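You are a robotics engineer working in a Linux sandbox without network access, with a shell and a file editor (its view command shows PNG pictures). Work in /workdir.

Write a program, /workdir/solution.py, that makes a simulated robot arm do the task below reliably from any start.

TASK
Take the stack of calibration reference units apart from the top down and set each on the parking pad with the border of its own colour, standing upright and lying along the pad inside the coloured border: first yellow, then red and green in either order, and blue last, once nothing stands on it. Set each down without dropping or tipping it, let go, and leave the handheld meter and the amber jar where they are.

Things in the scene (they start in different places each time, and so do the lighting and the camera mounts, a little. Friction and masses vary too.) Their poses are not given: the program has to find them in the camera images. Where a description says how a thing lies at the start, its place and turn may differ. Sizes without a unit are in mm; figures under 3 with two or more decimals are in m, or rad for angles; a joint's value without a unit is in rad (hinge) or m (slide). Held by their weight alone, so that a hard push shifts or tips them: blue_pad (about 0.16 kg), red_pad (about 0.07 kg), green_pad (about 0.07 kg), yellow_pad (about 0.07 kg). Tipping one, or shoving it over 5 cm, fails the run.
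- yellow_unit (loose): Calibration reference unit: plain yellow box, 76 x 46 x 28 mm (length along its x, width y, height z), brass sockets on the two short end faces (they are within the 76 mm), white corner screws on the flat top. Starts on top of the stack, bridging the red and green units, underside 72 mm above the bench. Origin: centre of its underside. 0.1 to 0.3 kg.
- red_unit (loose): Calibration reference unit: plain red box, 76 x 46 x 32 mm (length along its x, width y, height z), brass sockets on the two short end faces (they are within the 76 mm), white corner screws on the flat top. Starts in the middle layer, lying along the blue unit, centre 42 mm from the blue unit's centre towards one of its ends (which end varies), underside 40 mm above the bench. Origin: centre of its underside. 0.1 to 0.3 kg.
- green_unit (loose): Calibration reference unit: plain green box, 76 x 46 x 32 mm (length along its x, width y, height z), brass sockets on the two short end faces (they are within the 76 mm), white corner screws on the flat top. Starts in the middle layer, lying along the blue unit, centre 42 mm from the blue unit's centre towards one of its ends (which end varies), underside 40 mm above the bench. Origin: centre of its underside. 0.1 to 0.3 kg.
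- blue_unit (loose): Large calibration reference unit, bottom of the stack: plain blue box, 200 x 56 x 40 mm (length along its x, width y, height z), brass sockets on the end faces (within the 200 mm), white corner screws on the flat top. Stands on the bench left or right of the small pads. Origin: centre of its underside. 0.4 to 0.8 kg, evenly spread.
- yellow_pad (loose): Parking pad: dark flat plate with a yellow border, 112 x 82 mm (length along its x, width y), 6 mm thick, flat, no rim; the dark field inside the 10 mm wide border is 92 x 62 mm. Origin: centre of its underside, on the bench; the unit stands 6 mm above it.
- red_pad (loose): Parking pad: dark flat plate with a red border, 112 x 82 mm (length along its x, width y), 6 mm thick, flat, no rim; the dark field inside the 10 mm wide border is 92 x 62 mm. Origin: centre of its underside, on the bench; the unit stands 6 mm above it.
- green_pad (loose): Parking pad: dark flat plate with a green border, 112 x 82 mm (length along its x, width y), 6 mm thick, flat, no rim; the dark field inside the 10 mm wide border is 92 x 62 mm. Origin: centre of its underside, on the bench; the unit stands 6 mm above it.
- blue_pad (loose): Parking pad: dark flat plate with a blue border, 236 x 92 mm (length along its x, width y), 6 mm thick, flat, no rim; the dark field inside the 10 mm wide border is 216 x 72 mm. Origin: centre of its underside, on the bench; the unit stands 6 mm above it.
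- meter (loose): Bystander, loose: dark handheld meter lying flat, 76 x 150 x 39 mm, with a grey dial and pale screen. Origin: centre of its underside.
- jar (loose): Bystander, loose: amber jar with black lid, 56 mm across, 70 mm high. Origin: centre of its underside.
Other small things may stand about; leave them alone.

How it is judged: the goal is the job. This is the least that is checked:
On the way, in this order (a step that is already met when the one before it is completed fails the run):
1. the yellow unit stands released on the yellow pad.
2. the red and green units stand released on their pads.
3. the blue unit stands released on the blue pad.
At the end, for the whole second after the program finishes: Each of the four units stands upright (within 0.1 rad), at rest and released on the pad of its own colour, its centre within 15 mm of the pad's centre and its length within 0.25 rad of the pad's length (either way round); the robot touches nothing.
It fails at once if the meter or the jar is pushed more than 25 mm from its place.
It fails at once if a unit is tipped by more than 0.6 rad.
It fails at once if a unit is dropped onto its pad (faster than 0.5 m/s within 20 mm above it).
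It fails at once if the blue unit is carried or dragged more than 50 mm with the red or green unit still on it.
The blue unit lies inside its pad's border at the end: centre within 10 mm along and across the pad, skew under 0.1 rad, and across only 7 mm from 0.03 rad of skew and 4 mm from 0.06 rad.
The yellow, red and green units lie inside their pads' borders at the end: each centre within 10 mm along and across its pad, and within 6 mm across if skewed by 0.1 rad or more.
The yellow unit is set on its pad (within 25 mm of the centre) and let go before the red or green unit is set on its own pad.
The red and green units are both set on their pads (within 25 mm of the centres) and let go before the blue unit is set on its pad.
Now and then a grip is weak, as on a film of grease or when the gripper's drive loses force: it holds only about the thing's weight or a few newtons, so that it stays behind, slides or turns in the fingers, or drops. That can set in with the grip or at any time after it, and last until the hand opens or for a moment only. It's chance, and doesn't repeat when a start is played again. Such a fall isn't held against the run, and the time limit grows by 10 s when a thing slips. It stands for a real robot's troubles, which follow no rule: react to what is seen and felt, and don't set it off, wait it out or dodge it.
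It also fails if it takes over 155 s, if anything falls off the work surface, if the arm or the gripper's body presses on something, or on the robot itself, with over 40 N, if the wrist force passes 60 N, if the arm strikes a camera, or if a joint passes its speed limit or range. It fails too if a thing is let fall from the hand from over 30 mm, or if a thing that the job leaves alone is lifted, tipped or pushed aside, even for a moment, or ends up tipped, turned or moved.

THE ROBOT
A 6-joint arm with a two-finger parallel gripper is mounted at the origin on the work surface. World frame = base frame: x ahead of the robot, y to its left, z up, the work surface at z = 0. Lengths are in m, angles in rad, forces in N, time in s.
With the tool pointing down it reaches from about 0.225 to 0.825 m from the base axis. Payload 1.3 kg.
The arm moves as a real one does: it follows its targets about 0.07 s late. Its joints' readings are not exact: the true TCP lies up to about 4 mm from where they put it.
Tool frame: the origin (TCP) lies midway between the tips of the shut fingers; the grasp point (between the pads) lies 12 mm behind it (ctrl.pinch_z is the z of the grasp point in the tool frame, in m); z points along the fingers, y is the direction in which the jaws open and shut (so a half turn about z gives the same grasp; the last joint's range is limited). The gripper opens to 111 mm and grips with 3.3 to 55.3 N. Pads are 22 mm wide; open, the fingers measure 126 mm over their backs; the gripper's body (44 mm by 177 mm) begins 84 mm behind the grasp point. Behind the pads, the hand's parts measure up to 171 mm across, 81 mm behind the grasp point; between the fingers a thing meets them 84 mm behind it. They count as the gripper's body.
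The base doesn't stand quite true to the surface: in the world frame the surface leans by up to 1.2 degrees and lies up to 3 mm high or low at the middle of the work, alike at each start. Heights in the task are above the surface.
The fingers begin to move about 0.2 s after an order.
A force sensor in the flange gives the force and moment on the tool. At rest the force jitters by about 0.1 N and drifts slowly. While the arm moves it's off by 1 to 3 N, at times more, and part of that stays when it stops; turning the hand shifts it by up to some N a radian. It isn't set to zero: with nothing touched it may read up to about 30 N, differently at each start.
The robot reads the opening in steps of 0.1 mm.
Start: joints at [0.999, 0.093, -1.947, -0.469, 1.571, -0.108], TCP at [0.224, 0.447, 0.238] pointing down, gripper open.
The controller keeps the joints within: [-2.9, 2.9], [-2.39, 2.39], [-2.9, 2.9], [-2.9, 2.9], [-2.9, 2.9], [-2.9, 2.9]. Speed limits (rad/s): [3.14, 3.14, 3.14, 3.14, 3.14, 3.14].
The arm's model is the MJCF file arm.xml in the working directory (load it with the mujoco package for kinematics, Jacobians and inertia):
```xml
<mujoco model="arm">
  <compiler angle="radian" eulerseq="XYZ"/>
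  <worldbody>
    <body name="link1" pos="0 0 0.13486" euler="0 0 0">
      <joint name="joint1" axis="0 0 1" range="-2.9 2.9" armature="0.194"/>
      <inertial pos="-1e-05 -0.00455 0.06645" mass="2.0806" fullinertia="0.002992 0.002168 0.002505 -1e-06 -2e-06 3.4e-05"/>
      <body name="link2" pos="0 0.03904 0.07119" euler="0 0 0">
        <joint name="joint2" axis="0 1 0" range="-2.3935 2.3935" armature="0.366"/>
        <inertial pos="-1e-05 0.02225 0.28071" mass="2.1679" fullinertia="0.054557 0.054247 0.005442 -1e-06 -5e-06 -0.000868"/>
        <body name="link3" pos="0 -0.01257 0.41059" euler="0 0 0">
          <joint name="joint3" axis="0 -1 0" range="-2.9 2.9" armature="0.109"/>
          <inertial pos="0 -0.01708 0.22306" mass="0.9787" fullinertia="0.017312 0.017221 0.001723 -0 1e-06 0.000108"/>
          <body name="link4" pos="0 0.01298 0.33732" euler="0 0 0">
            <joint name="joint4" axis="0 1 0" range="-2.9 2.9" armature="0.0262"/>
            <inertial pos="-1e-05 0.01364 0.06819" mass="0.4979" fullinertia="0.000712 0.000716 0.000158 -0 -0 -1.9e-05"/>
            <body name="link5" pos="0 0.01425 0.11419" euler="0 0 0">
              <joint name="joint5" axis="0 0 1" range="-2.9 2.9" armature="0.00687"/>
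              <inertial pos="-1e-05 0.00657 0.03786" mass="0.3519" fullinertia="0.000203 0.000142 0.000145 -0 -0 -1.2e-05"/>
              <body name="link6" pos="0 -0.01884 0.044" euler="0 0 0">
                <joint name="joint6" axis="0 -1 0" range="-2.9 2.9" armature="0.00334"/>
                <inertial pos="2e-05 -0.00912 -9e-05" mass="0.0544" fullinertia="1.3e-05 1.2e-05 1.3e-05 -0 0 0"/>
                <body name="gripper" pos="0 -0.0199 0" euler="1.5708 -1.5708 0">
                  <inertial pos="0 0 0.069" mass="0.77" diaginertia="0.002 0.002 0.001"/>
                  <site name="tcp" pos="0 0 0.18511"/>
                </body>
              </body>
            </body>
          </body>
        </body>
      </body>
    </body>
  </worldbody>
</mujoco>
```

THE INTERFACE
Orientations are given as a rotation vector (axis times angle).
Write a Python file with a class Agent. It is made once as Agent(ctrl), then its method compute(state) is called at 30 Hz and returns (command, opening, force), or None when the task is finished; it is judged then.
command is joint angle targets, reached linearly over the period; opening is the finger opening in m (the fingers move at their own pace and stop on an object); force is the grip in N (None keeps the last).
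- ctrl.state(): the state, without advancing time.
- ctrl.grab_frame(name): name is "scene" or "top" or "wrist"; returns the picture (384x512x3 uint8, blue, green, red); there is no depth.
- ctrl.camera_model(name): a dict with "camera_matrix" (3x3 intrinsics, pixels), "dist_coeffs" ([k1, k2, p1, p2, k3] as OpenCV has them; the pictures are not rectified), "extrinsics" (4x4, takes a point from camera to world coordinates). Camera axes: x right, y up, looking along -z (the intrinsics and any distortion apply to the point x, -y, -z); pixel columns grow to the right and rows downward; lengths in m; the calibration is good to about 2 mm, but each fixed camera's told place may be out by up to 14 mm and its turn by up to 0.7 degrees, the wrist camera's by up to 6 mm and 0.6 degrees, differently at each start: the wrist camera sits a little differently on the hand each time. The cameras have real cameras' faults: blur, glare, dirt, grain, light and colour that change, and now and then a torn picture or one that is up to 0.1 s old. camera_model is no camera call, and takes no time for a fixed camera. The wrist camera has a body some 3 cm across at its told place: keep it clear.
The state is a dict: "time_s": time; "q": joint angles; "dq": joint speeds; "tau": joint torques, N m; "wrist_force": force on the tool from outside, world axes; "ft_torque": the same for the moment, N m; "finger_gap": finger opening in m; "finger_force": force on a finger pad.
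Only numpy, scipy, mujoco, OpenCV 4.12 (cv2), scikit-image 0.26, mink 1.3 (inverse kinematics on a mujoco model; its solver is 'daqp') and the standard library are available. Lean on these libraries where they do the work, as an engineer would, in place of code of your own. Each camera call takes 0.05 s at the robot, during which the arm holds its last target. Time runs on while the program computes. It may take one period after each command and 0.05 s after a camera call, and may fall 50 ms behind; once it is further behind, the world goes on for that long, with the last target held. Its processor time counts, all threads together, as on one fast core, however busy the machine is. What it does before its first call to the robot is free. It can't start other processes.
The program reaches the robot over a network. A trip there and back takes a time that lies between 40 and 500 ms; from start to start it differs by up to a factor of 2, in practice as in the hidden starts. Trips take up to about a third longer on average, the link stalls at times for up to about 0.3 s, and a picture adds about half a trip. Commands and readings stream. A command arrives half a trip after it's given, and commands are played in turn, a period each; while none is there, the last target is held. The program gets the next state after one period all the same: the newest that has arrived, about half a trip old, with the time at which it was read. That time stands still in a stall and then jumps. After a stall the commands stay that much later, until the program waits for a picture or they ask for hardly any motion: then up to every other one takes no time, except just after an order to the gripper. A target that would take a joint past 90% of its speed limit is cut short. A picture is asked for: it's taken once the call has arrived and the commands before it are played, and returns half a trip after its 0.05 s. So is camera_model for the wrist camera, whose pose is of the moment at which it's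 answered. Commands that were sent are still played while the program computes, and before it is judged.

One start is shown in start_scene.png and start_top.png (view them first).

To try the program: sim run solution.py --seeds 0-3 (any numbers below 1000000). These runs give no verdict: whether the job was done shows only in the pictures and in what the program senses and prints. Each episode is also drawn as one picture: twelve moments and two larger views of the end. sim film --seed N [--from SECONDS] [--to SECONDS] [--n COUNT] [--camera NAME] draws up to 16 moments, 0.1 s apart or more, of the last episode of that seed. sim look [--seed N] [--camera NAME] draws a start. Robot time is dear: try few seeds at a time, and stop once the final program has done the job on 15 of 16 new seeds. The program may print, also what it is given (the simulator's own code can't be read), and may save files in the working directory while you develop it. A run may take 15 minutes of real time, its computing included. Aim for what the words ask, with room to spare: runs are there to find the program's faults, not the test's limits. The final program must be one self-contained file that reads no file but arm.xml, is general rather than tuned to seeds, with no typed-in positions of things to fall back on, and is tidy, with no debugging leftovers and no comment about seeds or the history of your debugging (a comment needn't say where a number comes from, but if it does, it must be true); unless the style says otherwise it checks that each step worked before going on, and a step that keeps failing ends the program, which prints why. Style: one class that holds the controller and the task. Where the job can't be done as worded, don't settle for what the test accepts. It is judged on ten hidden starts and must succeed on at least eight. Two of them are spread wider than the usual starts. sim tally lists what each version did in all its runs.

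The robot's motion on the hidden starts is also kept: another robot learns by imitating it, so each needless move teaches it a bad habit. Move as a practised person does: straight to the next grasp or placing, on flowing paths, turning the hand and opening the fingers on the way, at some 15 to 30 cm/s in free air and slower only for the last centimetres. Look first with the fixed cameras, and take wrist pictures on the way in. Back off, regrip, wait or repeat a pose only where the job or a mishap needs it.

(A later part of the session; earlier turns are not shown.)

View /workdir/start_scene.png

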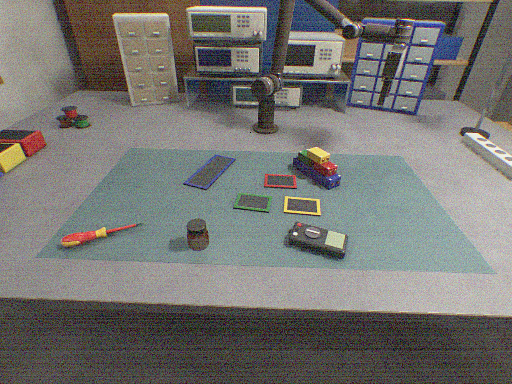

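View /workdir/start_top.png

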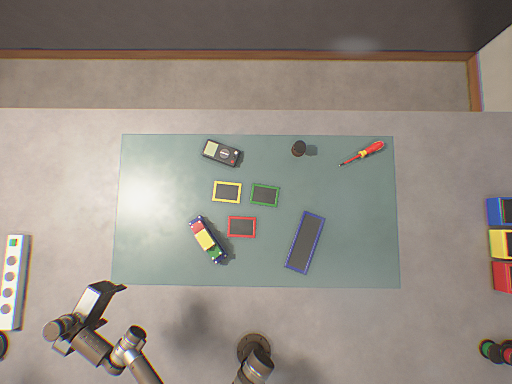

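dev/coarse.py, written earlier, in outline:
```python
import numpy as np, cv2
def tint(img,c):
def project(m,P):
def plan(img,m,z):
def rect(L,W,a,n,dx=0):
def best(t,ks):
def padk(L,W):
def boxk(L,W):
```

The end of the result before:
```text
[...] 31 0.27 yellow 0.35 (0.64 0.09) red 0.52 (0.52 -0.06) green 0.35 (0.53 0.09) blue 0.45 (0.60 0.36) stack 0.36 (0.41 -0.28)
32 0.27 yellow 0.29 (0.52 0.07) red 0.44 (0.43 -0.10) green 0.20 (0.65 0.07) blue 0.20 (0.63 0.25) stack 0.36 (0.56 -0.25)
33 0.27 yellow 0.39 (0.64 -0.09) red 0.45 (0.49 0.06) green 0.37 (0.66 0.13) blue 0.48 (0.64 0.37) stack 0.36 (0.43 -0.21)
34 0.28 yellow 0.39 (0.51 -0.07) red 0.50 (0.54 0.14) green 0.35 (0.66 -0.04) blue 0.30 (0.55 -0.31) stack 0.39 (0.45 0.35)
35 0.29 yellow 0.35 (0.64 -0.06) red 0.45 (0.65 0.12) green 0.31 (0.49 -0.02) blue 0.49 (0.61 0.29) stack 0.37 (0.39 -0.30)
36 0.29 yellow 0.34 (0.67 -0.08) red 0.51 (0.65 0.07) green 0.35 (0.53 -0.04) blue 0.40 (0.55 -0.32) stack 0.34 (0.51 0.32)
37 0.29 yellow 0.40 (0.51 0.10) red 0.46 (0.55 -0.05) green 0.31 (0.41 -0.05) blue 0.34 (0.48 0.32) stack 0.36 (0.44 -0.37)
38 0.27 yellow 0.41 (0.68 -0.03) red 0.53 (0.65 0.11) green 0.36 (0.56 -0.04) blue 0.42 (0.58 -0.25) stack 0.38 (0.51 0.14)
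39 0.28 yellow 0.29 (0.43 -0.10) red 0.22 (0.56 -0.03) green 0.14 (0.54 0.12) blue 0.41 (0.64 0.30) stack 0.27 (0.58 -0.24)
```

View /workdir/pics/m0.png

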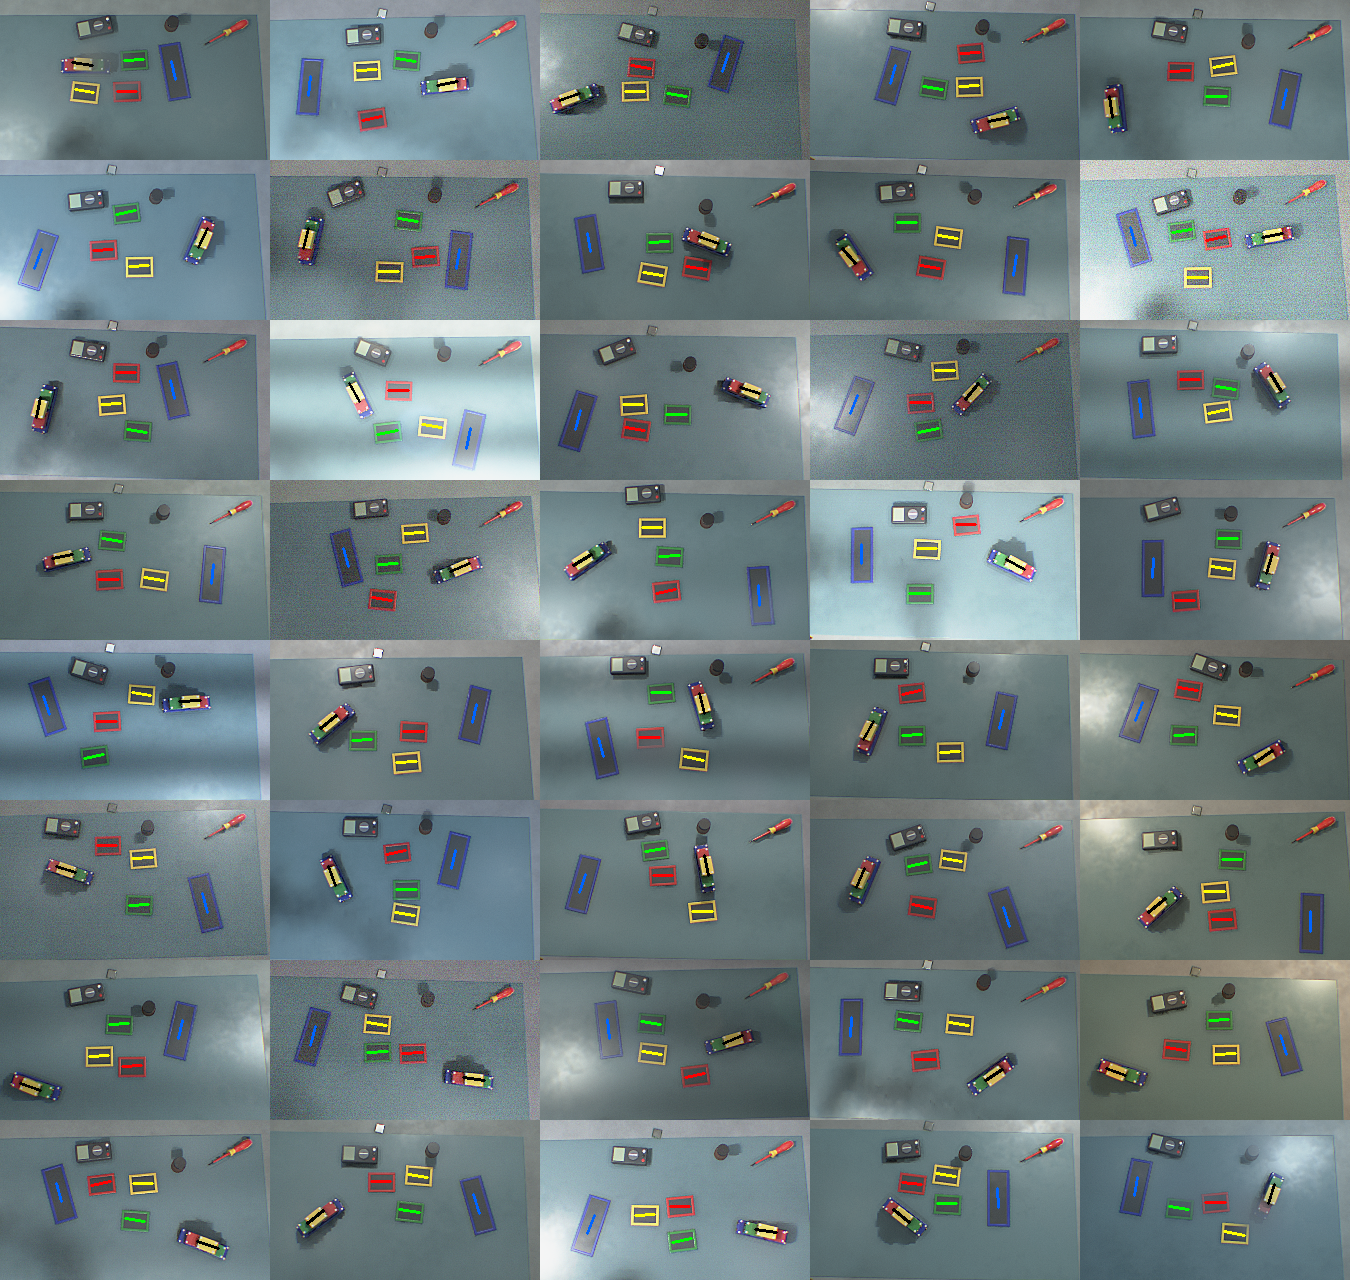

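```bash
cd /workdir; (sed '/^if __name__/,$d' dev/coarse.py; cat <<'E'
import mujoco, mink, pickle
from scipy.spatial.transform import Rotation as Rot
class Agent:
    def __init__(s,ctrl):
        s.c=ctrl; s.m=mujoco.MjModel.from_xml_path('arm.xml'); s.cfg=mink.Configuration(s.m); s.task=mink.FrameTask('tcp','site',1,1)
        s.q=ctrl.state()['q']; s.g=s.run(); s.open=.111; s.log=[]; s.pics=[]
    def ik(s,p,yaw):
        R=Rot.from_euler('z',yaw).as_matrix()@np.diag([1,-1,-1.])
        s.cfg.update(s.q); s.task.set_target(mink.SE3.from_rotation_and_translation(mink.SO3.from_matrix(R),p))
        for i in range(3): s.cfg.integrate_inplace(mink.solve_ik(s.cfg,[s.task],1,'daqp',1e-6),1)
        return s.cfg.q.copy()
    def go(s,p,yaw):
        s.cfg.update(s.q); T=s.cfg.get_transform_frame_to_world('tcp','site').as_matrix(); p0=T[:3,3]; y0=np.arctan2(T[1,0],T[0,0])
        n=int(30*max(.7,np.linalg.norm(p-p0)/.2,abs(yaw-y0)/1.1))
        for i in range(1,n+1):
            u=i/n;u=u**3*(10-15*u+6*u*u); s.q=s.ik(p0+u*(p-p0),y0+u*(yaw-y0)); yield
    def pic(s,n):
        im=s.c.grab_frame(n); a=s.c.state(); s.pics.append(dict(name=n,im=im,st=a,cmd=s.q,m=s.c.camera_model(n),st2=s.c.state())); return im
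    def run(s):
        im=s.pic('top'); s.pic('scene'); s.pic('wrist'); o=detect(im,s.c.camera_model('top')); s.o=o
        def yw(x,y,a):
            b=np.arctan2(y,x); return b+(a-b+np.pi/2)%np.pi-np.pi/2
        v,x,y,a=o['stack']; a=yw(x,y,a)
        yield from s.go(np.array([x,y,.2]),a); s.pic('wrist'); s.open=.07
        yield from s.go(np.array([x,y,.14]),a); s.pic('wrist')
        yield from s.go(np.array([x,y,.16]),a-np.sign(a)*1.5); s.pic('wrist')
        for c in ['yellow','red','green','blue']:
            v,x,y,a=o[c]; yield from s.go(np.array([x,y,.13]),yw(x,y,a)); s.pic('wrist')
        s.open=0
        for i in range(40): yield
        s.pic('wrist')
        pickle.dump(dict(pics=s.pics,log=s.log,o=o),open('/workdir/data/h_%d.pkl'%int(abs(s.pics[0]['m']['extrinsics'][0][3])*1e7),'wb'))
    def compute(s,st):
        try: next(s.g)
        except StopIteration: return None
        s.log.append((st,s.q,s.open)); return s.q,s.open,20
E
) > dev/hover.py; sim run dev/hover.py --seeds 0-2; ls data
python3 - <<'E'
import pickle,glob,cv2,numpy as np
for k,f in enumerate(sorted(glob.glob('/workdir/data/h_*'))):
    d=pickle.load(open(f,'rb')); ims=[p['im'] for p in d['pics'][2:]]
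    cv2.imwrite(f'/workdir/pics/m{k}.png',np.vstack([np.hstack(ims[i*3:i*3+3]) for i in range(3)]))
E
```

View /workdir/pics/m0.png

View /workdir/pics/m2.png

```text
seed 0: ran (18.07 s, 0.31 s of it while the program computed)
  peaks (forces smoothed over 0.04 s; joint_speed as a share of its limit): {'wrist_N': 1.52, 'joint_speed': 0.77}
seed 1: ran (19.98 s, 0.31 s of it while the program computed)
  peaks (forces smoothed over 0.04 s; joint_speed as a share of its limit): {'wrist_N': 2.28, 'joint_speed': 0.68}
seed 2: ran (16.17 s, 0.32 s of it while the program computed)
  peaks (forces smoothed over 0.04 s; joint_speed as a share of its limit): {'wrist_N': 2.27, 'joint_speed': 0.79}
seed 0 drawn, picture: /workdir/pics/film_5_0.png
seed 1 drawn, picture: /workdir/pics/film_5_1.png
seed 2 drawn, picture: /workdir/pics/film_5_2.png
3 run
h_4511336.pkl
h_4697771.pkl
h_4783217.pkl
p_4511336.pkl
p_4783217.pkl
top
wr
```

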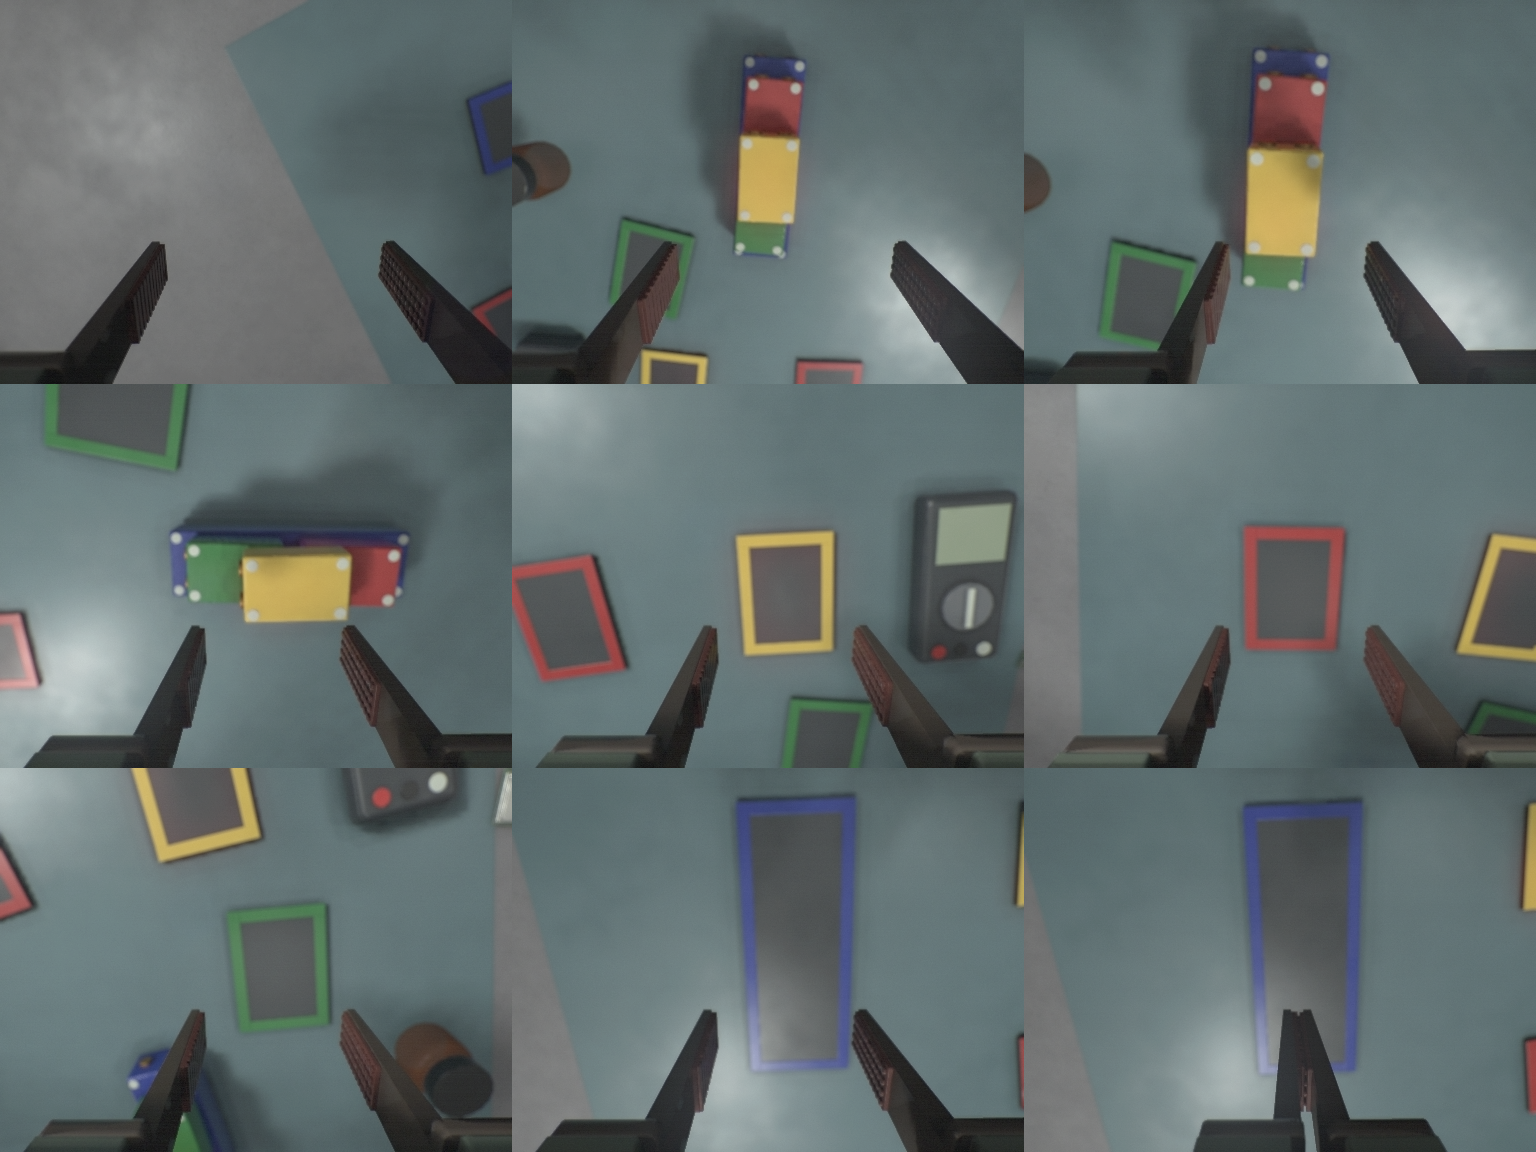

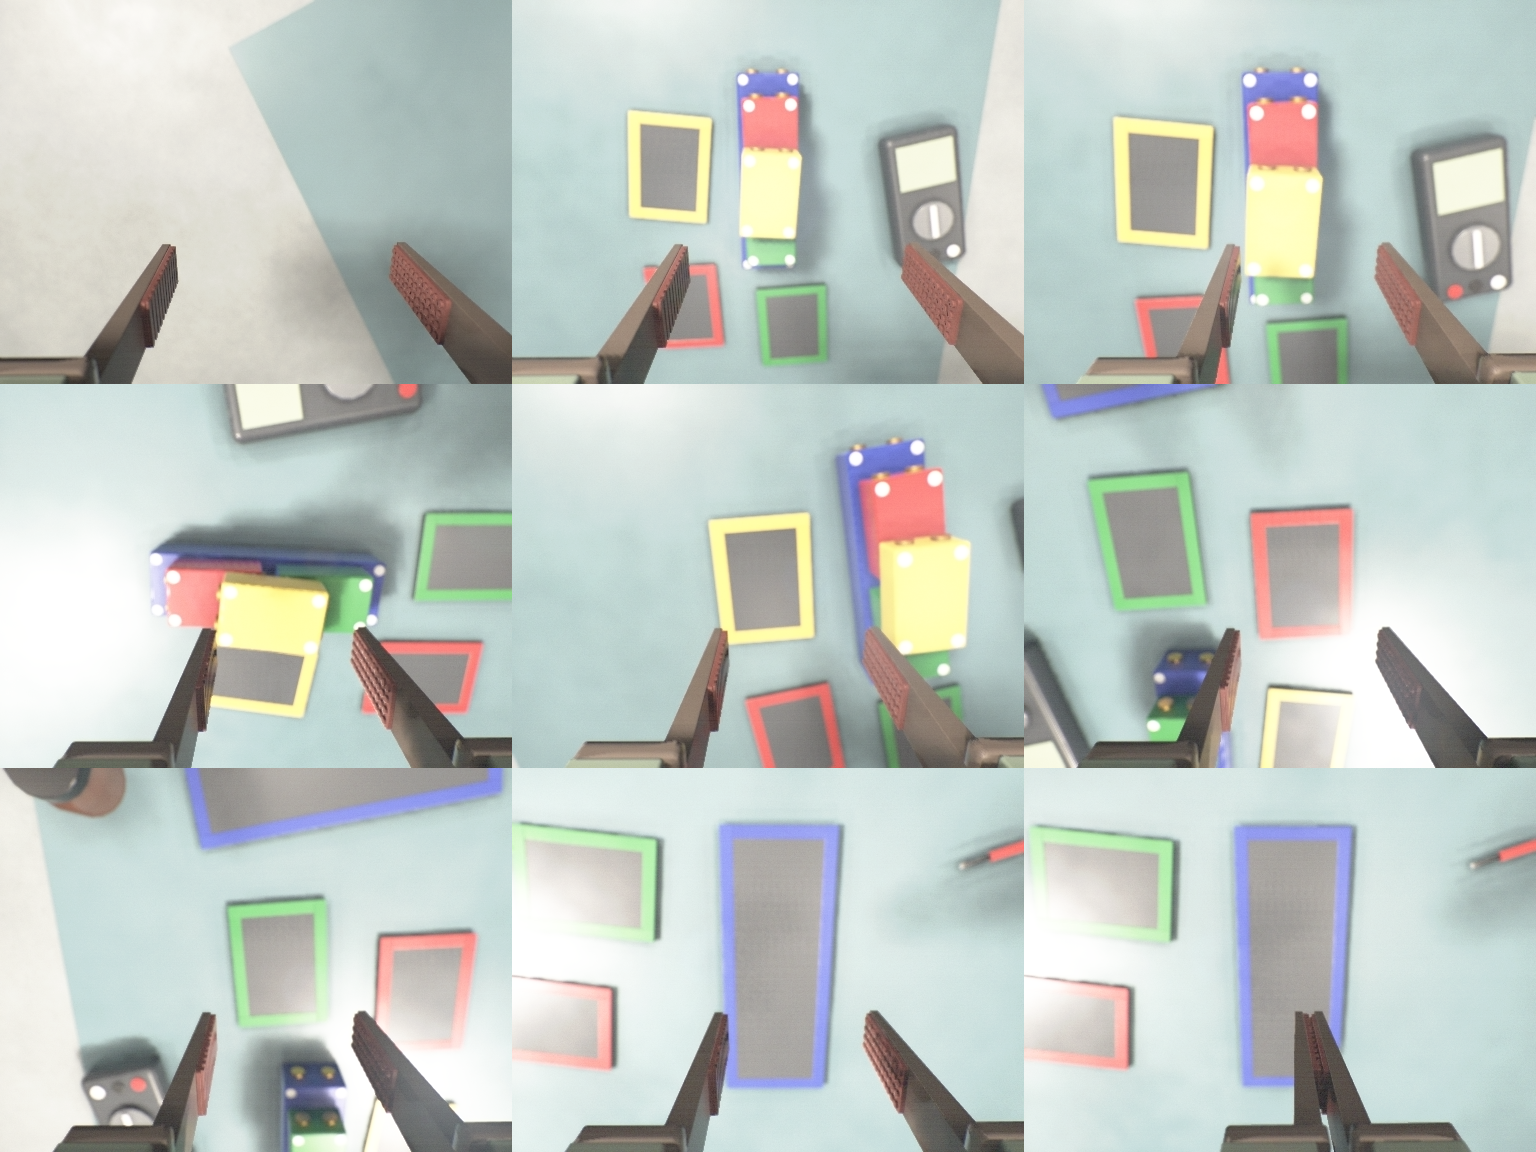

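```bash
cd /workdir; python3 - <<'E'
import pickle,glob,cv2,numpy as np,mujoco
np.set_printoptions(precision=4,suppress=True,linewidth=200)
m=mujoco.MjModel.from_xml_path('arm.xml');D=mujoco.MjData(m)
def fk(q):
    D.qpos[:]=q;mujoco.mj_kinematics(m,D);T=np.eye(4);T[:3,:3]=D.site_xmat[0].reshape(3,3);T[:3,3]=D.site_xpos[0];return T
from scipy.spatial.transform import Rotation as R
for k,f in enumerate(sorted(glob.glob('data/h_*'))):
    d=pickle.load(open(f,'rb'))
    for p in d['pics'][2:]:
        M=np.linalg.inv(fk(p['st2']['q']))@p['m']['extrinsics']
        print('%.2f %.2f'%(p['st']['time_s'],p['st2']['time_s']),(p['st']['q']-p['cmd'])*1e3,(p['st2']['q']-p['cmd'])*1e3,(fk(p['st2']['q'])-fk(p['cmd']))[:3,3]*1e3,M[:3,3]*1e3,p['st']['wrist_force'].round(1))
    print()
for st,q,o in d['log'][:8]+d['log'][-60:]: print('%.3f'%st['time_s'],(st['q']-q)*1e3,st['finger_gap'],o,st['finger_force'],st['wrist_force'].round(1))
E
python3 -c "import matplotlib; print(matplotlib.__version__)"
```

```text
0.85 1.07 [ 0.0037 -0.0468 -0.0038  0.0004 -0.0048 -0.0013] [ 0.0093 -0.0461 -0.0008  0.0058  0.003  -0.0025] [-0.0063 -0.      0.0215] [  82.3782  -15.09   -164.652 ] [  2.1 -13.8  -6.1]
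5.24 5.43 [ 0.0471 -0.2249 -0.4655 -0.2338 -0.7579  0.0616] [ 0.0662 -0.0653 -0.1706 -0.0956 -0.2876  0.0601] [-0.0559 -0.0036 -0.0238] [  82.3769  -15.0875 -164.6541] [-3.9 -9.3 -6.1]
6.47 6.64 [0.0588 0.2066 2.9683 0.1789 0.159  0.0678] [0.0688 0.2664 1.2092 0.2424 0.1518 0.0667] [ 0.4502 -0.1229  0.3092] [  82.3795  -15.0881 -164.6531] [-3.4 -9.5 -6.2]
8.31 8.49 [ 0.0558  5.4151 -4.7936 -2.5427 -0.0642 -3.0975] [ 0.0562  1.6934 -1.7466 -1.0461 -0.0685 -2.3009] [-0.5378  0.2618 -1.5511] [  82.3783  -15.0865 -164.6543] [ -1.7 -14.   -6.1]
10.47 10.65 [ 3.9155 -3.0265 -0.5436 -0.2557 -1.2786  0.0175] [ 3.4673 -0.8885 -0.2099 -0.1213  0.4628 -0.0149] [-0.4708  2.2452  0.4896] [  82.4234  -15.1192 -164.6555] [  3.6 -12.4  -6.2]
12.02 12.18 [-3.1153  2.351   2.9386  1.0315 -1.2955 -0.0123] [-1.2413  1.2181  1.3901  0.5092 -0.1053 -0.0255] [ 0.6022 -0.4792 -0.0837] [  82.3783  -15.0889 -164.6541] [  4.4 -12.3  -6.4]
13.90 14.10 [-3.3446 -1.5445 -2.1509 -0.9863 -1.2476 -0.5256] [-2.2482 -0.5317 -0.7755 -0.3989 -1.2295 -0.2227] [-0.3044 -1.7262  0.0769] [  82.1792  -15.0852 -164.6901] [  2.9 -12.8  -6.5]
16.53 16.74 [ 5.5437 -0.2314 -0.4544 -0.1792 -0.0758  5.6896] [ 2.6759 -0.0783 -0.1563 -0.1134  2.161   2.4272] [-1.263   1.8975  0.0026] [  82.3134  -15.1712 -164.6466] [ -2.1 -13.5  -6.6]
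18.43 18.61 [-0.2813 -0.0174  0.0128  0.375   0.1005  0.009 ] [-0.2802 -0.0056  0.0096  0.3807  0.1054  0.0111] [ 0.0221 -0.175  -0.0522] [  82.38    -15.0867 -164.6586] [ -2.3 -14.   -6.4]

0.79 0.99 [ 0.0105 -0.0484 -0.0063  0.0047  0.012  -0.0055] [-0.0036 -0.0456 -0.0011 -0.0005 -0.0036 -0.0049] [ 0.0014 -0.0025  0.022 ] [  82.367   -15.0897 -164.663 ] [ -0.5  -5.5 -20.9]
3.16 3.31 [-1.0975 -3.6072 -3.9637  0.0499  1.6057 -2.9128] [ 3.2077 -1.4716 -1.7924  0.0689  2.3747 -2.3969] [-2.0103  1.746   0.0842] [  82.3669  -15.0887 -164.6645] [ -0.2  -4.6 -20.7]
4.32 4.50 [ 1.8335  0.2251  3.1125  0.1537  2.5844 -0.0831] [ 0.4127  0.2948  1.205   0.2264  1.1805 -0.1156] [0.1071 0.6622 0.2957] [  82.3961  -15.0856 -164.6885] [ -0.4  -4.  -20.5]
6.26 6.46 [-0.1227  5.9256 -5.3792 -2.5098  0.129   8.4465] [-0.1479  1.66   -1.743  -0.9672  0.0954  3.8115] [-0.4635 -0.3483 -1.6359] [  82.3679  -15.0888 -164.6643] [ -0.8  -7.1 -21. ]
8.00 8.17 [-6.9424 -2.5336  4.9811  2.2619  0.7571 -7.8983] [-4.0098 -2.5303  2.0345  1.0353  3.509  -3.9918] [ 1.2562 -1.3131  2.0641] [  82.3677  -15.0891 -164.6654] [ -0.2  -5.1 -20.7]
9.22 9.38 [ 4.3491 -1.7241 -4.2934 -1.6789  3.6929  0.2301] [ 9.664  -0.9765 -1.9844 -0.7343  5.2773  0.1085] [-1.6034  7.3367 -0.1015] [  82.3687  -15.09   -164.6624] [ -0.1  -4.8 -21.9]
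10.71 10.88 [-4.3256  1.7899  1.8376  0.64    0.0316  0.0802] [-2.6159  0.7803  0.8327  0.2924  0.2847  0.0163] [ 0.111  -1.3702 -0.129 ] [  82.3665  -15.0886 -164.6623] [  0.4  -4.6 -21.2]
12.76 12.96 [ 1.3688 -3.6956 -3.7492 -1.5033 -1.27    6.895 ] [ 0.5864 -1.068  -1.2929 -0.6151 -0.5488  2.9657] [-0.1546  0.4058  0.2793] [  82.3676  -15.0873 -164.665 ] [ -2.4  -6.4 -20.7]
14.57 14.79 [-0.0614  0.0146  0.0001 -0.0106 -0.0345  0.0147] [-0.0591  0.0168 -0.0012 -0.0034 -0.0349  0.0132] [-0.0199 -0.0462 -0.012 ] [  82.3678  -15.0879 -164.6645] [ -2.2  -6.2 -20.9]

0.72 0.86 [ 0.0042 -0.0431 -0.0078  0.0005  0.001   0.0056] [ 0.0005 -0.0448 -0.0069  0.0026 -0.0051  0.0019] [-0.0017 -0.0043  0.0185] [  82.3786  -15.0873 -164.646 ] [  7.5  14.6 -24.6]
4.09 4.22 [-0.4041 -0.5511 -0.807  -0.2541 -0.9963 -1.1412] [-0.0875 -0.2163 -0.3821 -0.1409 -0.5596 -1.1438] [-0.0751 -0.1959 -0.012 ] [  82.3778  -15.0851 -164.6443] [  4.6  15.1 -24.6]
5.22 5.38 [ 1.4896  0.2958  2.5408  0.0038  0.0143 -0.1753] [1.5032 0.4103 1.0842 0.0871 0.0168 0.1113] [0.1714 1.0326 0.1907] [  82.3773  -15.087  -164.644 ] [  5.   14.3 -23.8]
6.96 7.12 [ 1.0551  7.3813 -6.4874 -2.7227  0.0257  8.4391] [ 1.0321  2.7659 -2.4216 -1.4094  0.0218  5.018 ] [-0.9249  0.5588 -2.6854] [  82.3774  -15.0871 -164.6439] [ 11.2  11.  -24.7]
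8.59 8.73 [-2.2286 -1.5015  5.2468  2.2795  1.474  -7.6445] [-1.1231 -1.528   2.5604  1.138   0.7881 -4.5458] [ 1.1493 -0.2483  1.7141] [  82.38    -15.086  -164.6465] [  6.   14.8 -24.9]
11.72 11.85 [ 1.1334  0.5575 -0.6277 -0.1521 -1.0933  4.9197] [ 0.3999  0.1293 -0.6135 -0.1631 -0.5489  2.8032] [-0.2637  0.1277 -0.2878] [  82.3789  -15.0845 -164.6439] [  7.9   4.1 -24.6]
12.83 12.97 [-7.6471 -6.3331 -4.7918 -2.2952 -0.0912  0.3959] [ 0.2    -3.4625 -2.83   -1.0978  0.2382  0.218 ] [-0.6344  0.2864  1.2649] [  82.3786  -15.0845 -164.6468] [  7.7   3.9 -24. ]
14.82 14.94 [-1.8188  7.2382  5.7151  2.1385 -1.4985 -8.1629] [-1.9238  3.5712  3.1046  1.2928 -1.0424 -5.1138] [ 0.1755 -1.7123 -1.2137] [  82.3786  -15.0864 -164.6451] [ 11.4  12.  -24.4]
16.58 16.70 [ 0.1428 -0.0258  0.0031  0.0026 -0.0304 -0.0155] [ 0.1438 -0.0269  0.0039  0.0108 -0.0288 -0.0165] [0.0291 0.0836 0.0177] [  82.3776  -15.0847 -164.645 ] [ 11.7  11.8 -24.6]

0.000 [-2.5756  5.1952 14.4284 25.6863  5.7139 -2.5545] 0.111066 0.111 0.0 [  7.6  14.7 -24.6]
1.208 [-2.426   5.1712 14.4577 25.7081  5.7109 -2.3358] 0.111066 0.111 0.0 [  7.5  14.5 -24.7]
1.250 [-2.0249  5.2248 14.5642 25.7554  5.7163 -1.7625] 0.111066 0.111 0.0 [  7.5  14.6 -24.8]
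1.283 [-1.266   5.3228 14.7562 25.8463  5.7205 -0.693 ] 0.111066 0.111 0.0 [  7.8  14.4 -24.6]
1.308 [-0.0657  5.4792 15.0633 25.9941  5.7147  1.0386] 0.111066 0.111 0.0 [  7.6  14.7 -24.4]
1.325 [ 1.6805  5.7104 15.5047 26.2114  5.7117  3.5524] 0.111066 0.111 0.0 [  7.6  14.5 -24.7]
1.358 [ 4.0514  5.8976 15.7193 25.7164  5.7278  6.9609] 0.111066 0.111 0.0 [  7.9  15.3 -24.8]
1.408 [ 7.2507  2.0796  5.8513 16.6793  4.7588 12.4262] 0.111066 0.111 0.0 [  7.4  14.7 -24.7]
13.875 [ 87.4521  21.0271  26.0149  11.7812   9.4225 618.731 ] 0.069978 0.07 0.0 [ 10.    6.6 -25. ]
13.908 [ 86.8243  19.9977  24.0616  10.9503   9.4327 614.6249] 0.069978 0.07 0.0 [ 10.6   5.4 -24.2]
13.942 [ 85.5967  18.938   22.0495  10.0996   9.4153 606.0165] 0.069978 0.07 0.0 [  9.9   6.9 -24.6]
13.975 [ 83.7994  17.8654  20.0631   9.2152   9.2498 592.8421] 0.069978 0.07 0.0 [  9.7   7.2 -21.6]
14.008 [ 81.4527  16.8118  18.1496   8.3414   8.9792 574.9154] 0.069978 0.07 0.0 [ 11.    7.1 -23.3]
14.042 [ 78.5969  15.8017  16.3508   7.5028   8.2567 552.217 ] 0.069978 0.07 0.0 [ 11.5   8.8 -24.4]
14.083 [ 72.7325  14.6671  14.3205   6.5839   6.2032 504.6266] 0.069978 0.07 0.0 [ 11.6   9.1 -22.4]
14.125 [ 66.4802  13.7131  12.6072   5.8128   2.9163 452.9089] 0.069978 0.07 0.0 [ 12.    9.4 -24.3]
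14.158 [ 62.2582  13.0639  11.4242   5.2812  -0.2691 420.6177] 0.069978 0.07 0.0 [ 11.9  10.5 -24.3]
14.192 [ 57.4528  12.52    10.4378   4.845   -2.8858 389.5538] 0.069978 0.07 0.0 [ 11.5   9.1 -24.9]
14.217 [ 54.296   12.1454   9.767    4.5516  -1.2971 370.1409] 0.069978 0.07 0.0 [ 12.7   9.5 -24.8]
14.250 [ 48.1776  11.8214   9.165    4.2498  -0.5489 334.0691] 0.069978 0.07 0.0 [ 12.6   9.9 -24.9]
14.292 [ 39.222   11.5734   8.7203   4.0565  -1.2376 281.4543] 0.069978 0.07 0.0 [ 12.3  11.1 -24.1]
14.325 [ 32.1535  11.4668   8.5078   3.9457  -1.7548 244.2934] 0.069978 0.07 0.0 [ 12.1  11.1 -25. ]
14.358 [ 24.9     11.4015   8.3693   3.8534  -3.2646 207.4368] 0.069978 0.07 0.0 [ 11.4   9.5 -24.7]
14.383 [ 20.6402  11.3501   8.2624   3.7924  -4.4238 182.3135] 0.069978 0.07 0.0 [ 11.6   8.2 -24.5]
14.408 [ 17.3731  11.2944   8.1586   3.7841  -3.4989 156.4396] 0.069978 0.07 0.0 [ 12.4  10.  -24.7]
14.433 [ 14.9174  11.2539   8.0938   3.7733  -3.2077 130.669 ] 0.069978 0.07 0.0 [ 11.5  11.  -25.9]
14.492 [ 9.1379 11.2253  8.0895  3.7505 -0.8693 75.6088] 0.069978 0.07 0.0 [ 11.8  12.2 -24.3]
14.508 [ 7.4303 11.2251  8.0896  3.7477 -0.5386 62.4983] 0.069978 0.07 0.0 [ 11.8  12.  -23.5]
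14.525 [ 5.7438 11.2176  8.0799  3.7569 -0.6828 50.5589] 0.069978 0 0.0 [ 11.7  12.  -24. ]
14.975 [-1.85    2.8772  2.5673  1.1281 -0.8049 -4.4672] 0.069978 0 0.0 [ 11.5  12.  -24.8]
15.008 [-1.8717  2.2805  2.1283  0.9724 -0.6783 -3.8889] 0.069978 0 0.0 [ 11.1  11.8 -24.7]
15.067 [-1.9853  1.4711  1.5351  0.7377 -0.695  -3.0548] 0.069978 0 0.0 [ 11.3  11.8 -24.6]
15.092 [-1.9596  1.2019  1.3263  0.6646 -0.6177 -2.7574] 0.069978 0 0.0 [ 11.2  11.9 -24.4]
15.133 [-1.8658  0.8405  1.0319  0.5599 -0.3802 -2.321 ] 0.069978 0 0.0 [ 11.2  11.9 -24.5]
15.167 [-1.8687  0.6244  0.8353  0.4955 -0.3033 -2.0237] 0.069978 0 0.0 [ 11.   11.8 -24.5]
15.192 [-1.9164  0.4917  0.7172  0.446  -0.3307 -1.8234] 0.069978 0 0.0 [ 11.5  12.  -24.5]
15.233 [-1.9804  0.3259  0.5533  0.3723 -0.3846 -1.5289] 0.069978 0 0.0 [ 11.6  11.1 -24.7]
15.267 [-1.9359  0.2274  0.4547  0.322  -0.3494 -1.3382] 0.069978 0 0.0 [ 11.5  11.5 -24.5]
15.292 [-1.8841  0.1656  0.3813  0.2892 -0.2997 -1.21  ] 0.069978 0 0.0 [ 11.3  12.  -24.6]
15.325 [-1.8667  0.1074  0.3093  0.256  -0.2881 -1.0562] 0.068159 0 0.0 [ 11.4  11.7 -24.7]
15.358 [-1.9228  0.0626  0.2447  0.2194 -0.3374 -0.9131] 0.064628 0 0.0 [ 11.5  11.4 -24.7]
15.375 [-1.9595  0.044   0.2218  0.2051 -0.37   -0.8526] 0.062488 0 0.0 [ 11.5  11.5 -24.7]
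15.408 [-1.9713  0.0239  0.183   0.1755 -0.3328 -0.7426] 0.05778 0 0.0 [ 11.5  11.3 -24.4]
15.442 [-1.9218  0.0094  0.1481  0.1544 -0.0154 -0.6448] 0.052751 0 0.0 [ 11.3  11.6 -24.6]
15.500 [-1.612  -0.0077  0.1035  0.1173 -0.056  -0.5049] 0.043656 0 0.0 [ 11.6  11.2 -24.7]
15.525 [-1.3676 -0.0135  0.0929  0.1017 -0.0678 -0.4567] 0.039804 0 0.0 [ 11.2  11.4 -24.9]
15.550 [-1.1276 -0.0175  0.0683  0.1026  0.023  -0.4151] 0.035845 0 0.0 [ 11.4  11.1 -25. ]
15.592 [-0.7892 -0.0209  0.0461  0.0836  0.0155 -0.3468] 0.029211 0 0.0 [ 11.4  11.3 -24.5]
15.625 [-0.6083 -0.0273  0.0421  0.0713 -0.0299 -0.3046] 0.023861 0 0.0 [ 12.   11.8 -24.8]
15.658 [-0.4637 -0.0256  0.0326  0.0589 -0.0162 -0.2616] 0.018618 0 0.0 [ 12.   11.5 -25.2]
15.700 [-0.2977 -0.0236  0.0279  0.0508 -0.0093 -0.2236] 0.011984 0 0.0 [ 11.6  11.6 -24.5]
15.725 [-0.2025 -0.0298  0.0232  0.0436 -0.031  -0.2002] 0.008025 0 0.0 [ 11.8  11.5 -24.6]
15.742 [-0.1528 -0.0242  0.0209  0.0429 -0.0146 -0.1802] 0.005671 0 0.0 [ 12.   11.6 -24.6]
15.800 [-0.0178 -0.029   0.0121  0.033  -0.013  -0.1494] 0.001605 0 0.0 [ 11.6  11.7 -24.8]
15.825 [ 0.0202 -0.0222  0.0131  0.0277 -0.0274 -0.1344] 0.000963 0 0.0 [ 11.6  11.7 -25. ]
15.833 [ 0.0273 -0.0257  0.0144  0.0305 -0.0293 -0.1302] 0.000856 0 0.0 [ 11.7  11.9 -24.6]
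15.867 [ 0.0596 -0.0264  0.0113  0.0252 -0.0361 -0.1092] 0.000428 0 0.0 [ 11.6  11.9 -24.7]
15.925 [ 0.097  -0.0278  0.0061  0.0183 -0.0322 -0.0888] 0.000428 0 0.0 [ 11.6  11.8 -25. ]
15.958 [ 0.1078 -0.0276  0.0048  0.0134 -0.03   -0.0774] 0.000428 0 0.0 [ 11.6  11.7 -24.7]
15.983 [ 0.1156 -0.0277  0.0036  0.0153 -0.0258 -0.0693] 0.000428 0 0.0 [ 11.8  12.  -24.8]
16.017 [ 0.1236 -0.0273  0.0027  0.0109 -0.0366 -0.063 ] 0.000428 0 0.0 [ 11.6  11.8 -24.7]
16.058 [ 0.1311 -0.0241  0.0042  0.0103 -0.0272 -0.0514] 0.000428 0 0.0 [ 11.9  11.6 -24.9]
16.083 [ 0.1361 -0.0282  0.0032  0.0077 -0.0274 -0.0455] 0.000428 0 0.0 [ 11.6  11.4 -24.8]
16.117 [ 0.1371 -0.0261  0.0036  0.0098 -0.0371 -0.0435] 0.000428 0 0.0 [ 11.7  11.8 -24.9]
16.133 [ 0.1371 -0.0269 -0.0004  0.0086 -0.0269 -0.0341] 0.000428 0 0.0 [ 11.5  11.7 -24.6]
16.158 [ 0.1378 -0.0267  0.0036  0.0066 -0.0319 -0.0333] 0.000428 0 0.0 [ 11.7  12.  -24.9]
16.225 [ 0.139  -0.0262  0.0045  0.0055 -0.0317 -0.024 ] 0.000428 0 0.0 [ 11.8  11.8 -24.9]
16.258 [ 0.1413 -0.0297  0.0027  0.0057 -0.0312 -0.0245] 0.000428 0 0.0 [ 11.8  11.9 -24.8]
Traceback (most recent call last):
  File "<string>", line 1, in <module>
    import matplotlib; print(matplotlib.__version__)
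    ^^^^^^^^^^^^^^^^^
ModuleNotFoundError: No module named 'matplotlib'
```

```bash
cd /workdir; for s in $(seq 24 79); do f=$(sim look --seed $s --camera wrist | awk '{print $2}'); mv $f data/wr/$s.png; done
cat > dev/fing.py <<'E'
import pickle,glob,cv2,numpy as np
from scipy.optimize import least_squares
from scipy.ndimage import map_coordinates
from scipy.spatial.transform import Rotation as R
import sys; sys.path.insert(0,'dev')
from coarse import project
np.set_printoptions(precision=4,suppress=True,linewidth=200)
m=dict(pickle.load(open('data/p_4511336.pkl','rb'))['wrist_m'])
M=np.array([[0.00076,0.95707,0.28984,0.08238],[1.,-0.00085,0.00018,-0.01509],[0.00042,0.28984,-0.95708,-0.16466],[0,0,0,1]]); m['extrinsics']=M
L=np.array([[152,242],[159.5,242],[164.5,244.5],[167.7,279.5],[139,342.5],[65.7,351]])-.4
Rr=np.array([[393.7,241],[386,241],[383,243.7],[378.5,274.5],[423,341],[510,348.7]])-.4
def fit(im,P,side):
    g=cv2.GaussianBlur(im.astype(np.float32).mean(2),(0,0),.7); g=np.log(g+10)
    segs=[(0,1,4),(2,3,12),(3,4,20),(5,0,20)]
    pts=[];ns=[];ids=[]
    for k,(a,b,n) in enumerate(segs):
        d=P[b]-P[a]; nn=np.array([d[1],-d[0]])/np.linalg.norm(d)*side
        for u in np.linspace(.2,.85,n): pts.append(P[a]+u*d); ns.append(nn); ids.append(k)
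    pts,ns,ids=map(np.array,(pts,ns,ids))
    S=np.stack(np.meshgrid(np.arange(-28,29),np.arange(-28,29)),-1).reshape(-1,1,2)
    def at(p): return map_coordinates(g,[p[...,1],p[...,0]],order=1,mode='nearest')
    sc=np.clip(at(S+pts+2*ns)-at(S+pts-2*ns),-.3,.3).mean(1); pts=pts+S[sc.argmax()]
    t=np.arange(-4,4.01,.25); pr=np.exp(at(pts[:,None]+t[None,:,None]*ns[:,None])); d=pr[:,4:]-pr[:,:-4]
    return pts+t[2:-2][d.argmax(1)][:,None]*ns,ns,ids,sc.max()
obs=[]
for s in range(80):
    im=cv2.imread(f'data/wr/{s}.png'); o=[fit(im,L,1),fit(im,Rr,-1)]
    if min(o[0][3],o[1][3])>.2: obs.append(o)
    else: print('weak',s,o[0][3],o[1][3])
def geom(p,sg,k):
    h=.111066/2; p=p*1e-3
    A=[[p[0],h+.006,p[1]],[p[0],h+.002,p[1]]],[[.011,h+p[2],p[1]-.001],[-.011,h+p[2],p[1]-.001]],[[p[3],h+p[2],p[1]-.001],[p[3],h+p[2],-.04]],[[p[0],h+p[5],-.06],[p[0],h+p[4],p[1]]]
    return np.array(A)*[1,sg,1]
def res(x,o,p):
    D=np.eye(4);D[:3,:3]=R.from_rotvec(x[3:]*1e-3).as_matrix();D[:3,3]=x[:3]*1e-3; mm=dict(m,extrinsics=M@D); r=[]
    for (pts,ns,ids,_),sg in zip(o,(-1,1)):
        G=geom(p,sg,0); u=np.linspace(0,1,5)[None,:,None]; uv=project(mm,G[:,:1]*(1-u)+G[:,1:]*u)[ids]
        a,b=uv[:,1],uv[:,3]; d=b-a; n=np.stack([d[:,1],-d[:,0]],1)/np.linalg.norm(d,axis=1)[:,None]; r.append(((pts-a)*n).sum(1))
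    return np.concatenate(r+[x/[3,3,3,6,6,6]])
N=len(obs)
from scipy.sparse import lil_matrix
n=len(res(np.zeros(6),obs[0],np.array([11,0,0,-11,6,8.])))
S=lil_matrix((N*n,6+6*N)); S[:,:6]=1
for i in range(N): S[i*n:i*n+n,6+6*i:12+6*i]=1
f=lambda z:np.concatenate([res(z[6+6*i:12+6*i],obs[i],z[:6]) for i in range(N)])
r=least_squares(f,np.r_[11,0,0,-11,6,8.,np.zeros(6*N)],jac_sparsity=S,loss='soft_l1',max_nfev=60)
X=r.x[6:].reshape(-1,6); print(N,r.x[:6],X.mean(0),X.std(0),abs(X).max(0)); F=r.fun.reshape(N,n); print(np.median(F,0).round(1),np.median(abs(F)))
E
python3 dev/fing.py
```

```text
weak 9 0.29999998 0.17665403
weak 48 0.27769265 0.19718583
weak 51 0.29999998 0.18672739
77 [ 45.7296 -83.2625 -28.0546  35.9867 -24.499  -25.8891] [ 8.3516 -0.1966 -0.0761 -6.1044  0.3391  0.515 ] [1.062  1.2649 1.3163 4.3338 3.5391 3.8845] [10.5248  2.7245  2.7131 17.6359  7.5955  8.422 ]
[ 0.2  0.3  0.2  0.1 -0.2 -0.2 -0.2 -0.2 -0.2 -0.3 -0.3 -0.2 -0.3 -0.3 -0.4 -0.2 -0.4 -0.5 -0.4 -0.4 -0.4 -0.3 -0.4 -0.3 -0.5 -0.3 -0.4 -0.4 -0.4 -0.3 -0.4 -0.3 -0.4 -0.4 -0.3 -0.3 -0.1 -0.1 -0.2
 -0.1 -0.1 -0.2 -0.1 -0.2 -0.2 -0.2 -0.2 -0.2 -0.2 -0.3 -0.2 -0.2 -0.2 -0.3 -0.3 -0.3 -0.2 -0.4 -0.3 -0.2 -0.4 -0.4  0.   0.2  0.1 -0.3 -0.1  0.3  0.3 -0.  -0.2  0.1 -0.  -0.  -0.1 -0.1 -0.1 -0.1
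 -0.1 -0.1 -0.2 -0.2 -0.2 -0.2 -0.2 -0.3 -0.2 -0.3 -0.3 -0.3 -0.4 -0.3 -0.2 -0.2 -0.2 -0.2 -0.2 -0.2 -0.2 -0.2 -0.2 -0.2 -0.3 -0.3 -0.3 -0.3 -0.3 -0.3 -0.3 -0.3 -0.3 -0.3  2.7 -0.  -0.1 -0.9  0.1
  0.1] 0.2626288809518762
```

```bash
cd /workdir; sed -i '/^from scipy.sparse/,$d' dev/fing.py; cat >> dev/fing.py <<'E'
p=np.array([11,0,0,-11,6,8.]); X=np.zeros((N,6))
for it in range(4):
    X-=X.mean(0)
    p=least_squares(lambda p:np.concatenate([res(X[i],obs[i],p) for i in range(N)]),p,loss='soft_l1').x
    X=np.array([least_squares(lambda x:res(x,o,p),np.zeros(6),loss='soft_l1').x for o in obs])
    print(p,X.mean(0),X.std(0),abs(X).max(0))
F=np.array([res(X[i],obs[i],p) for i in range(N)]); print(np.median(F,0).round(1),np.median(abs(F)))
for p in ([11,0,0,-11,6,8.],[11,-.5,0,-11,5.5,7.5]):
  X=np.array([least_squares(lambda x:res(x,o,np.array(p)),np.zeros(6),loss='soft_l1').x for o in obs]);print(X.mean(0))
E
python3 dev/fing.py
```

```text
weak 9 0.29999998 0.17665403
weak 48 0.27769265 0.19718583
weak 51 0.29999998 0.18672739
[  0.9123  18.9555   6.7726 -21.1368  15.4931  19.2553] [ 0.1415  0.7589  0.4386 -4.296   1.9899  0.4618] [2.1734 2.7825 2.9674 4.3866 3.8451 3.9073] [ 4.7906  5.5029  6.7898 18.7382 12.6666 10.0205]
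[  1.9837  17.6228   6.237  -20.5064  13.8415  18.1106] [ 0.6307  0.5006 -0.0669 -3.0902  3.4198 -0.0837] [2.1807 2.7436 2.933  4.1858 3.9857 3.8651] [ 5.1752  5.0887  6.1946 15.2985 13.8609  9.4585]
[  2.0323  17.547    6.2121 -20.4654  13.7957  18.0683] [ 0.6463  0.501  -0.0687 -3.0595  3.4592 -0.1043] [2.1798 2.7423 2.9316 4.1818 3.9896 3.8642] [ 5.187   5.0822  6.1896 15.2239 13.9022  9.4589]
[  2.0341  17.5436   6.211  -20.4636  13.7942  18.0666] [ 0.6467  0.5009 -0.0686 -3.0587  3.4601 -0.1048] [2.1798 2.7422 2.9316 4.1817 3.9897 3.8642] [ 5.1874  5.0821  6.1896 15.2222 13.9033  9.4592]
[ 0.2  0.3  0.3  0.1 -0.3 -0.3 -0.3 -0.3 -0.3 -0.3 -0.3 -0.2 -0.3 -0.4 -0.4 -0.2  0.4  0.5  0.4  0.5  0.5  0.4  0.5  0.4  0.6  0.5  0.5  0.6  0.5  0.5  0.6  0.6  0.6  0.7  0.7  0.6  0.2  0.2  0.3
  0.2  0.2  0.3  0.2  0.3  0.2  0.3  0.3  0.3  0.3  0.3  0.3  0.3  0.3  0.3  0.4  0.4 -0.3 -0.4 -0.3 -0.3 -0.3 -0.3  0.1  0.2  0.2 -0.3 -0.1  0.3  0.3 -0.  -0.2  0.1  0.1  0.   0.1  0.2  0.1  0.2
  0.2  0.1  0.2  0.2  0.2  0.2  0.3  0.3  0.3  0.3  0.3  0.3  0.4  0.4  0.1  0.2  0.2  0.2  0.2  0.2  0.2  0.3  0.3  0.3  0.3  0.4  0.4  0.4  0.4  0.4  0.5  0.5  0.5  0.5  0.1  0.2 -0.1 -0.4  0.6
  0. ] 0.31805633662225585
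[ 4.1102 -3.1442 -0.3635 19.9045 13.1146 -4.0354]
[ 4.5137 -4.6415  0.368  27.3955 15.1256 -4.7162]
```

```bash
cd /workdir; sed -i '/^def geom/,$d' dev/fing.py; cat >> dev/fing.py <<'E'
K=m['camera_matrix']
def ray(uv):
    x=cv2.undistortPoints(uv.reshape(-1,1,2).astype(float),K,m['dist_coeffs']).reshape(-1,2)
    return np.c_[x[:,0],-x[:,1],-np.ones(len(x))]@M[:3,:3].T
# mean line per segment, corners by intersection, triangulated by symmetry
lines=[]
for f in (0,1):
    P=np.array([o[f][0] for o in obs]); ids=obs[0][f][2]; c=P.mean(1,keepdims=True); P=np.median(P-c,0)+c.mean(0)
    ls=[]
    for k in range(4):
        vx,vy,x0,y0=cv2.fitLine(P[ids==k].astype(np.float32),cv2.DIST_HUBER,0,.01,.01).ravel()
        if k==0: vx,vy=1,0
        q=P[ids==k][[0,-1]]; d=np.array([vx,vy]); c=np.array([x0,y0]); ls.append(c+((q-c)@d)[:,None]*d)
    lines.append(np.array(ls)); print(np.array(ls).reshape(4,4))
def X(a,b): return np.cross(np.cross([*a[0],1],[*a[1],1]),np.cross([*b[0],1],[*b[1],1]))
for a,b in [(0,3),(0,1),(1,2)]:
    c=[X(l[a],l[b]) for l in lines]; c=np.array([v[:2]/v[2] for v in c]); r=ray(c)
    print(c.ravel(),[ (M[:3,3]+r[i]*(sg*.0555-M[1,3])/r[i,1])*1e3 for i,sg in enumerate((-1,1))],[ (M[:3,3]+r[i]*(0-M[2,3])/r[i,2])*1e3 for i in (0,1)])
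for k in (1,2):
  for i,sg in enumerate((-1,1)):
    r=ray(lines[i][k]); print(k,(M[:3,3]+r*((sg*.0555-M[1,3])/r[:,1])[:,None]).ravel()*1e3)
# back edge: intersect the two mirrored planes
pl=[]
for i,sg in enumerate((-1,1)):
    r=ray(lines[i][3]); n=np.cross(*r); n/=np.linalg.norm(n); pl.append(np.r_[n*[1,sg,1],n@M[:3,3]])
pl=np.array(pl)
for z in (0,-.05): print(z,np.linalg.solve(pl[:,:2],pl[:,3]-pl[:,2]*z)*1e3)
E
python3 dev/fing.py
```

```text
weak 9 0.29999998 0.17665403
weak 48 0.27769265 0.19718583
weak 51 0.29999998 0.18672739
[[160.1434 236.5312 165.0184 236.5312]
 [171.8669 245.2003 173.6506 267.9611]
 [168.8526 285.8876 150.9087 327.2046]
 [ 90.2666 323.4058 145.9694 252.2571]]
[[398.8036 235.9861 393.7986 235.9861]
 [387.9479 243.6565 385.6141 263.8013]
 [392.2098 282.888  422.2132 325.4525]
 [494.7081 319.6181 417.4707 251.4365]]
[158.2813 236.5312 399.9682 235.9861] [array([ 22.6629, -55.5   , -29.3305]), array([ 14.8845,  55.5   , -10.9681])] [array([  9.7202, -64.2582,   0.    ]), array([10.0678, 60.5376,  0.    ])]
[171.1875 236.5312 388.8365 235.9861] [array([ 13.2764, -55.5   ,  -8.0015]), array([ 9.2794, 55.5   ,  1.8291])] [array([  9.7468, -57.564 ,   0.    ]), array([10.0825, 54.7245,  0.    ])]
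[174.1073 273.7883 384.646  272.1575] [array([ -7.3816, -55.5   ,  -7.9405]), array([-11.697 ,  55.5   ,   1.2905])] [array([-11.9295, -57.5475,   0.    ]), array([-10.9654,  54.9511,   0.    ])]
1 [  8.5983 -55.5     -7.9739  -4.0532 -55.5     -7.9404]
1 [ 4.9369 55.5     1.7275 -6.7365 55.5     1.4282]
2 [ -7.3142 -55.5    -19.4777  -7.124  -55.5    -50.0201]
2 [-11.7515  55.5     -9.5239 -11.936   55.5    -42.8094]
0 [ 0.8212 71.4095]
-0.05 [ 0.7004 74.3207]
```

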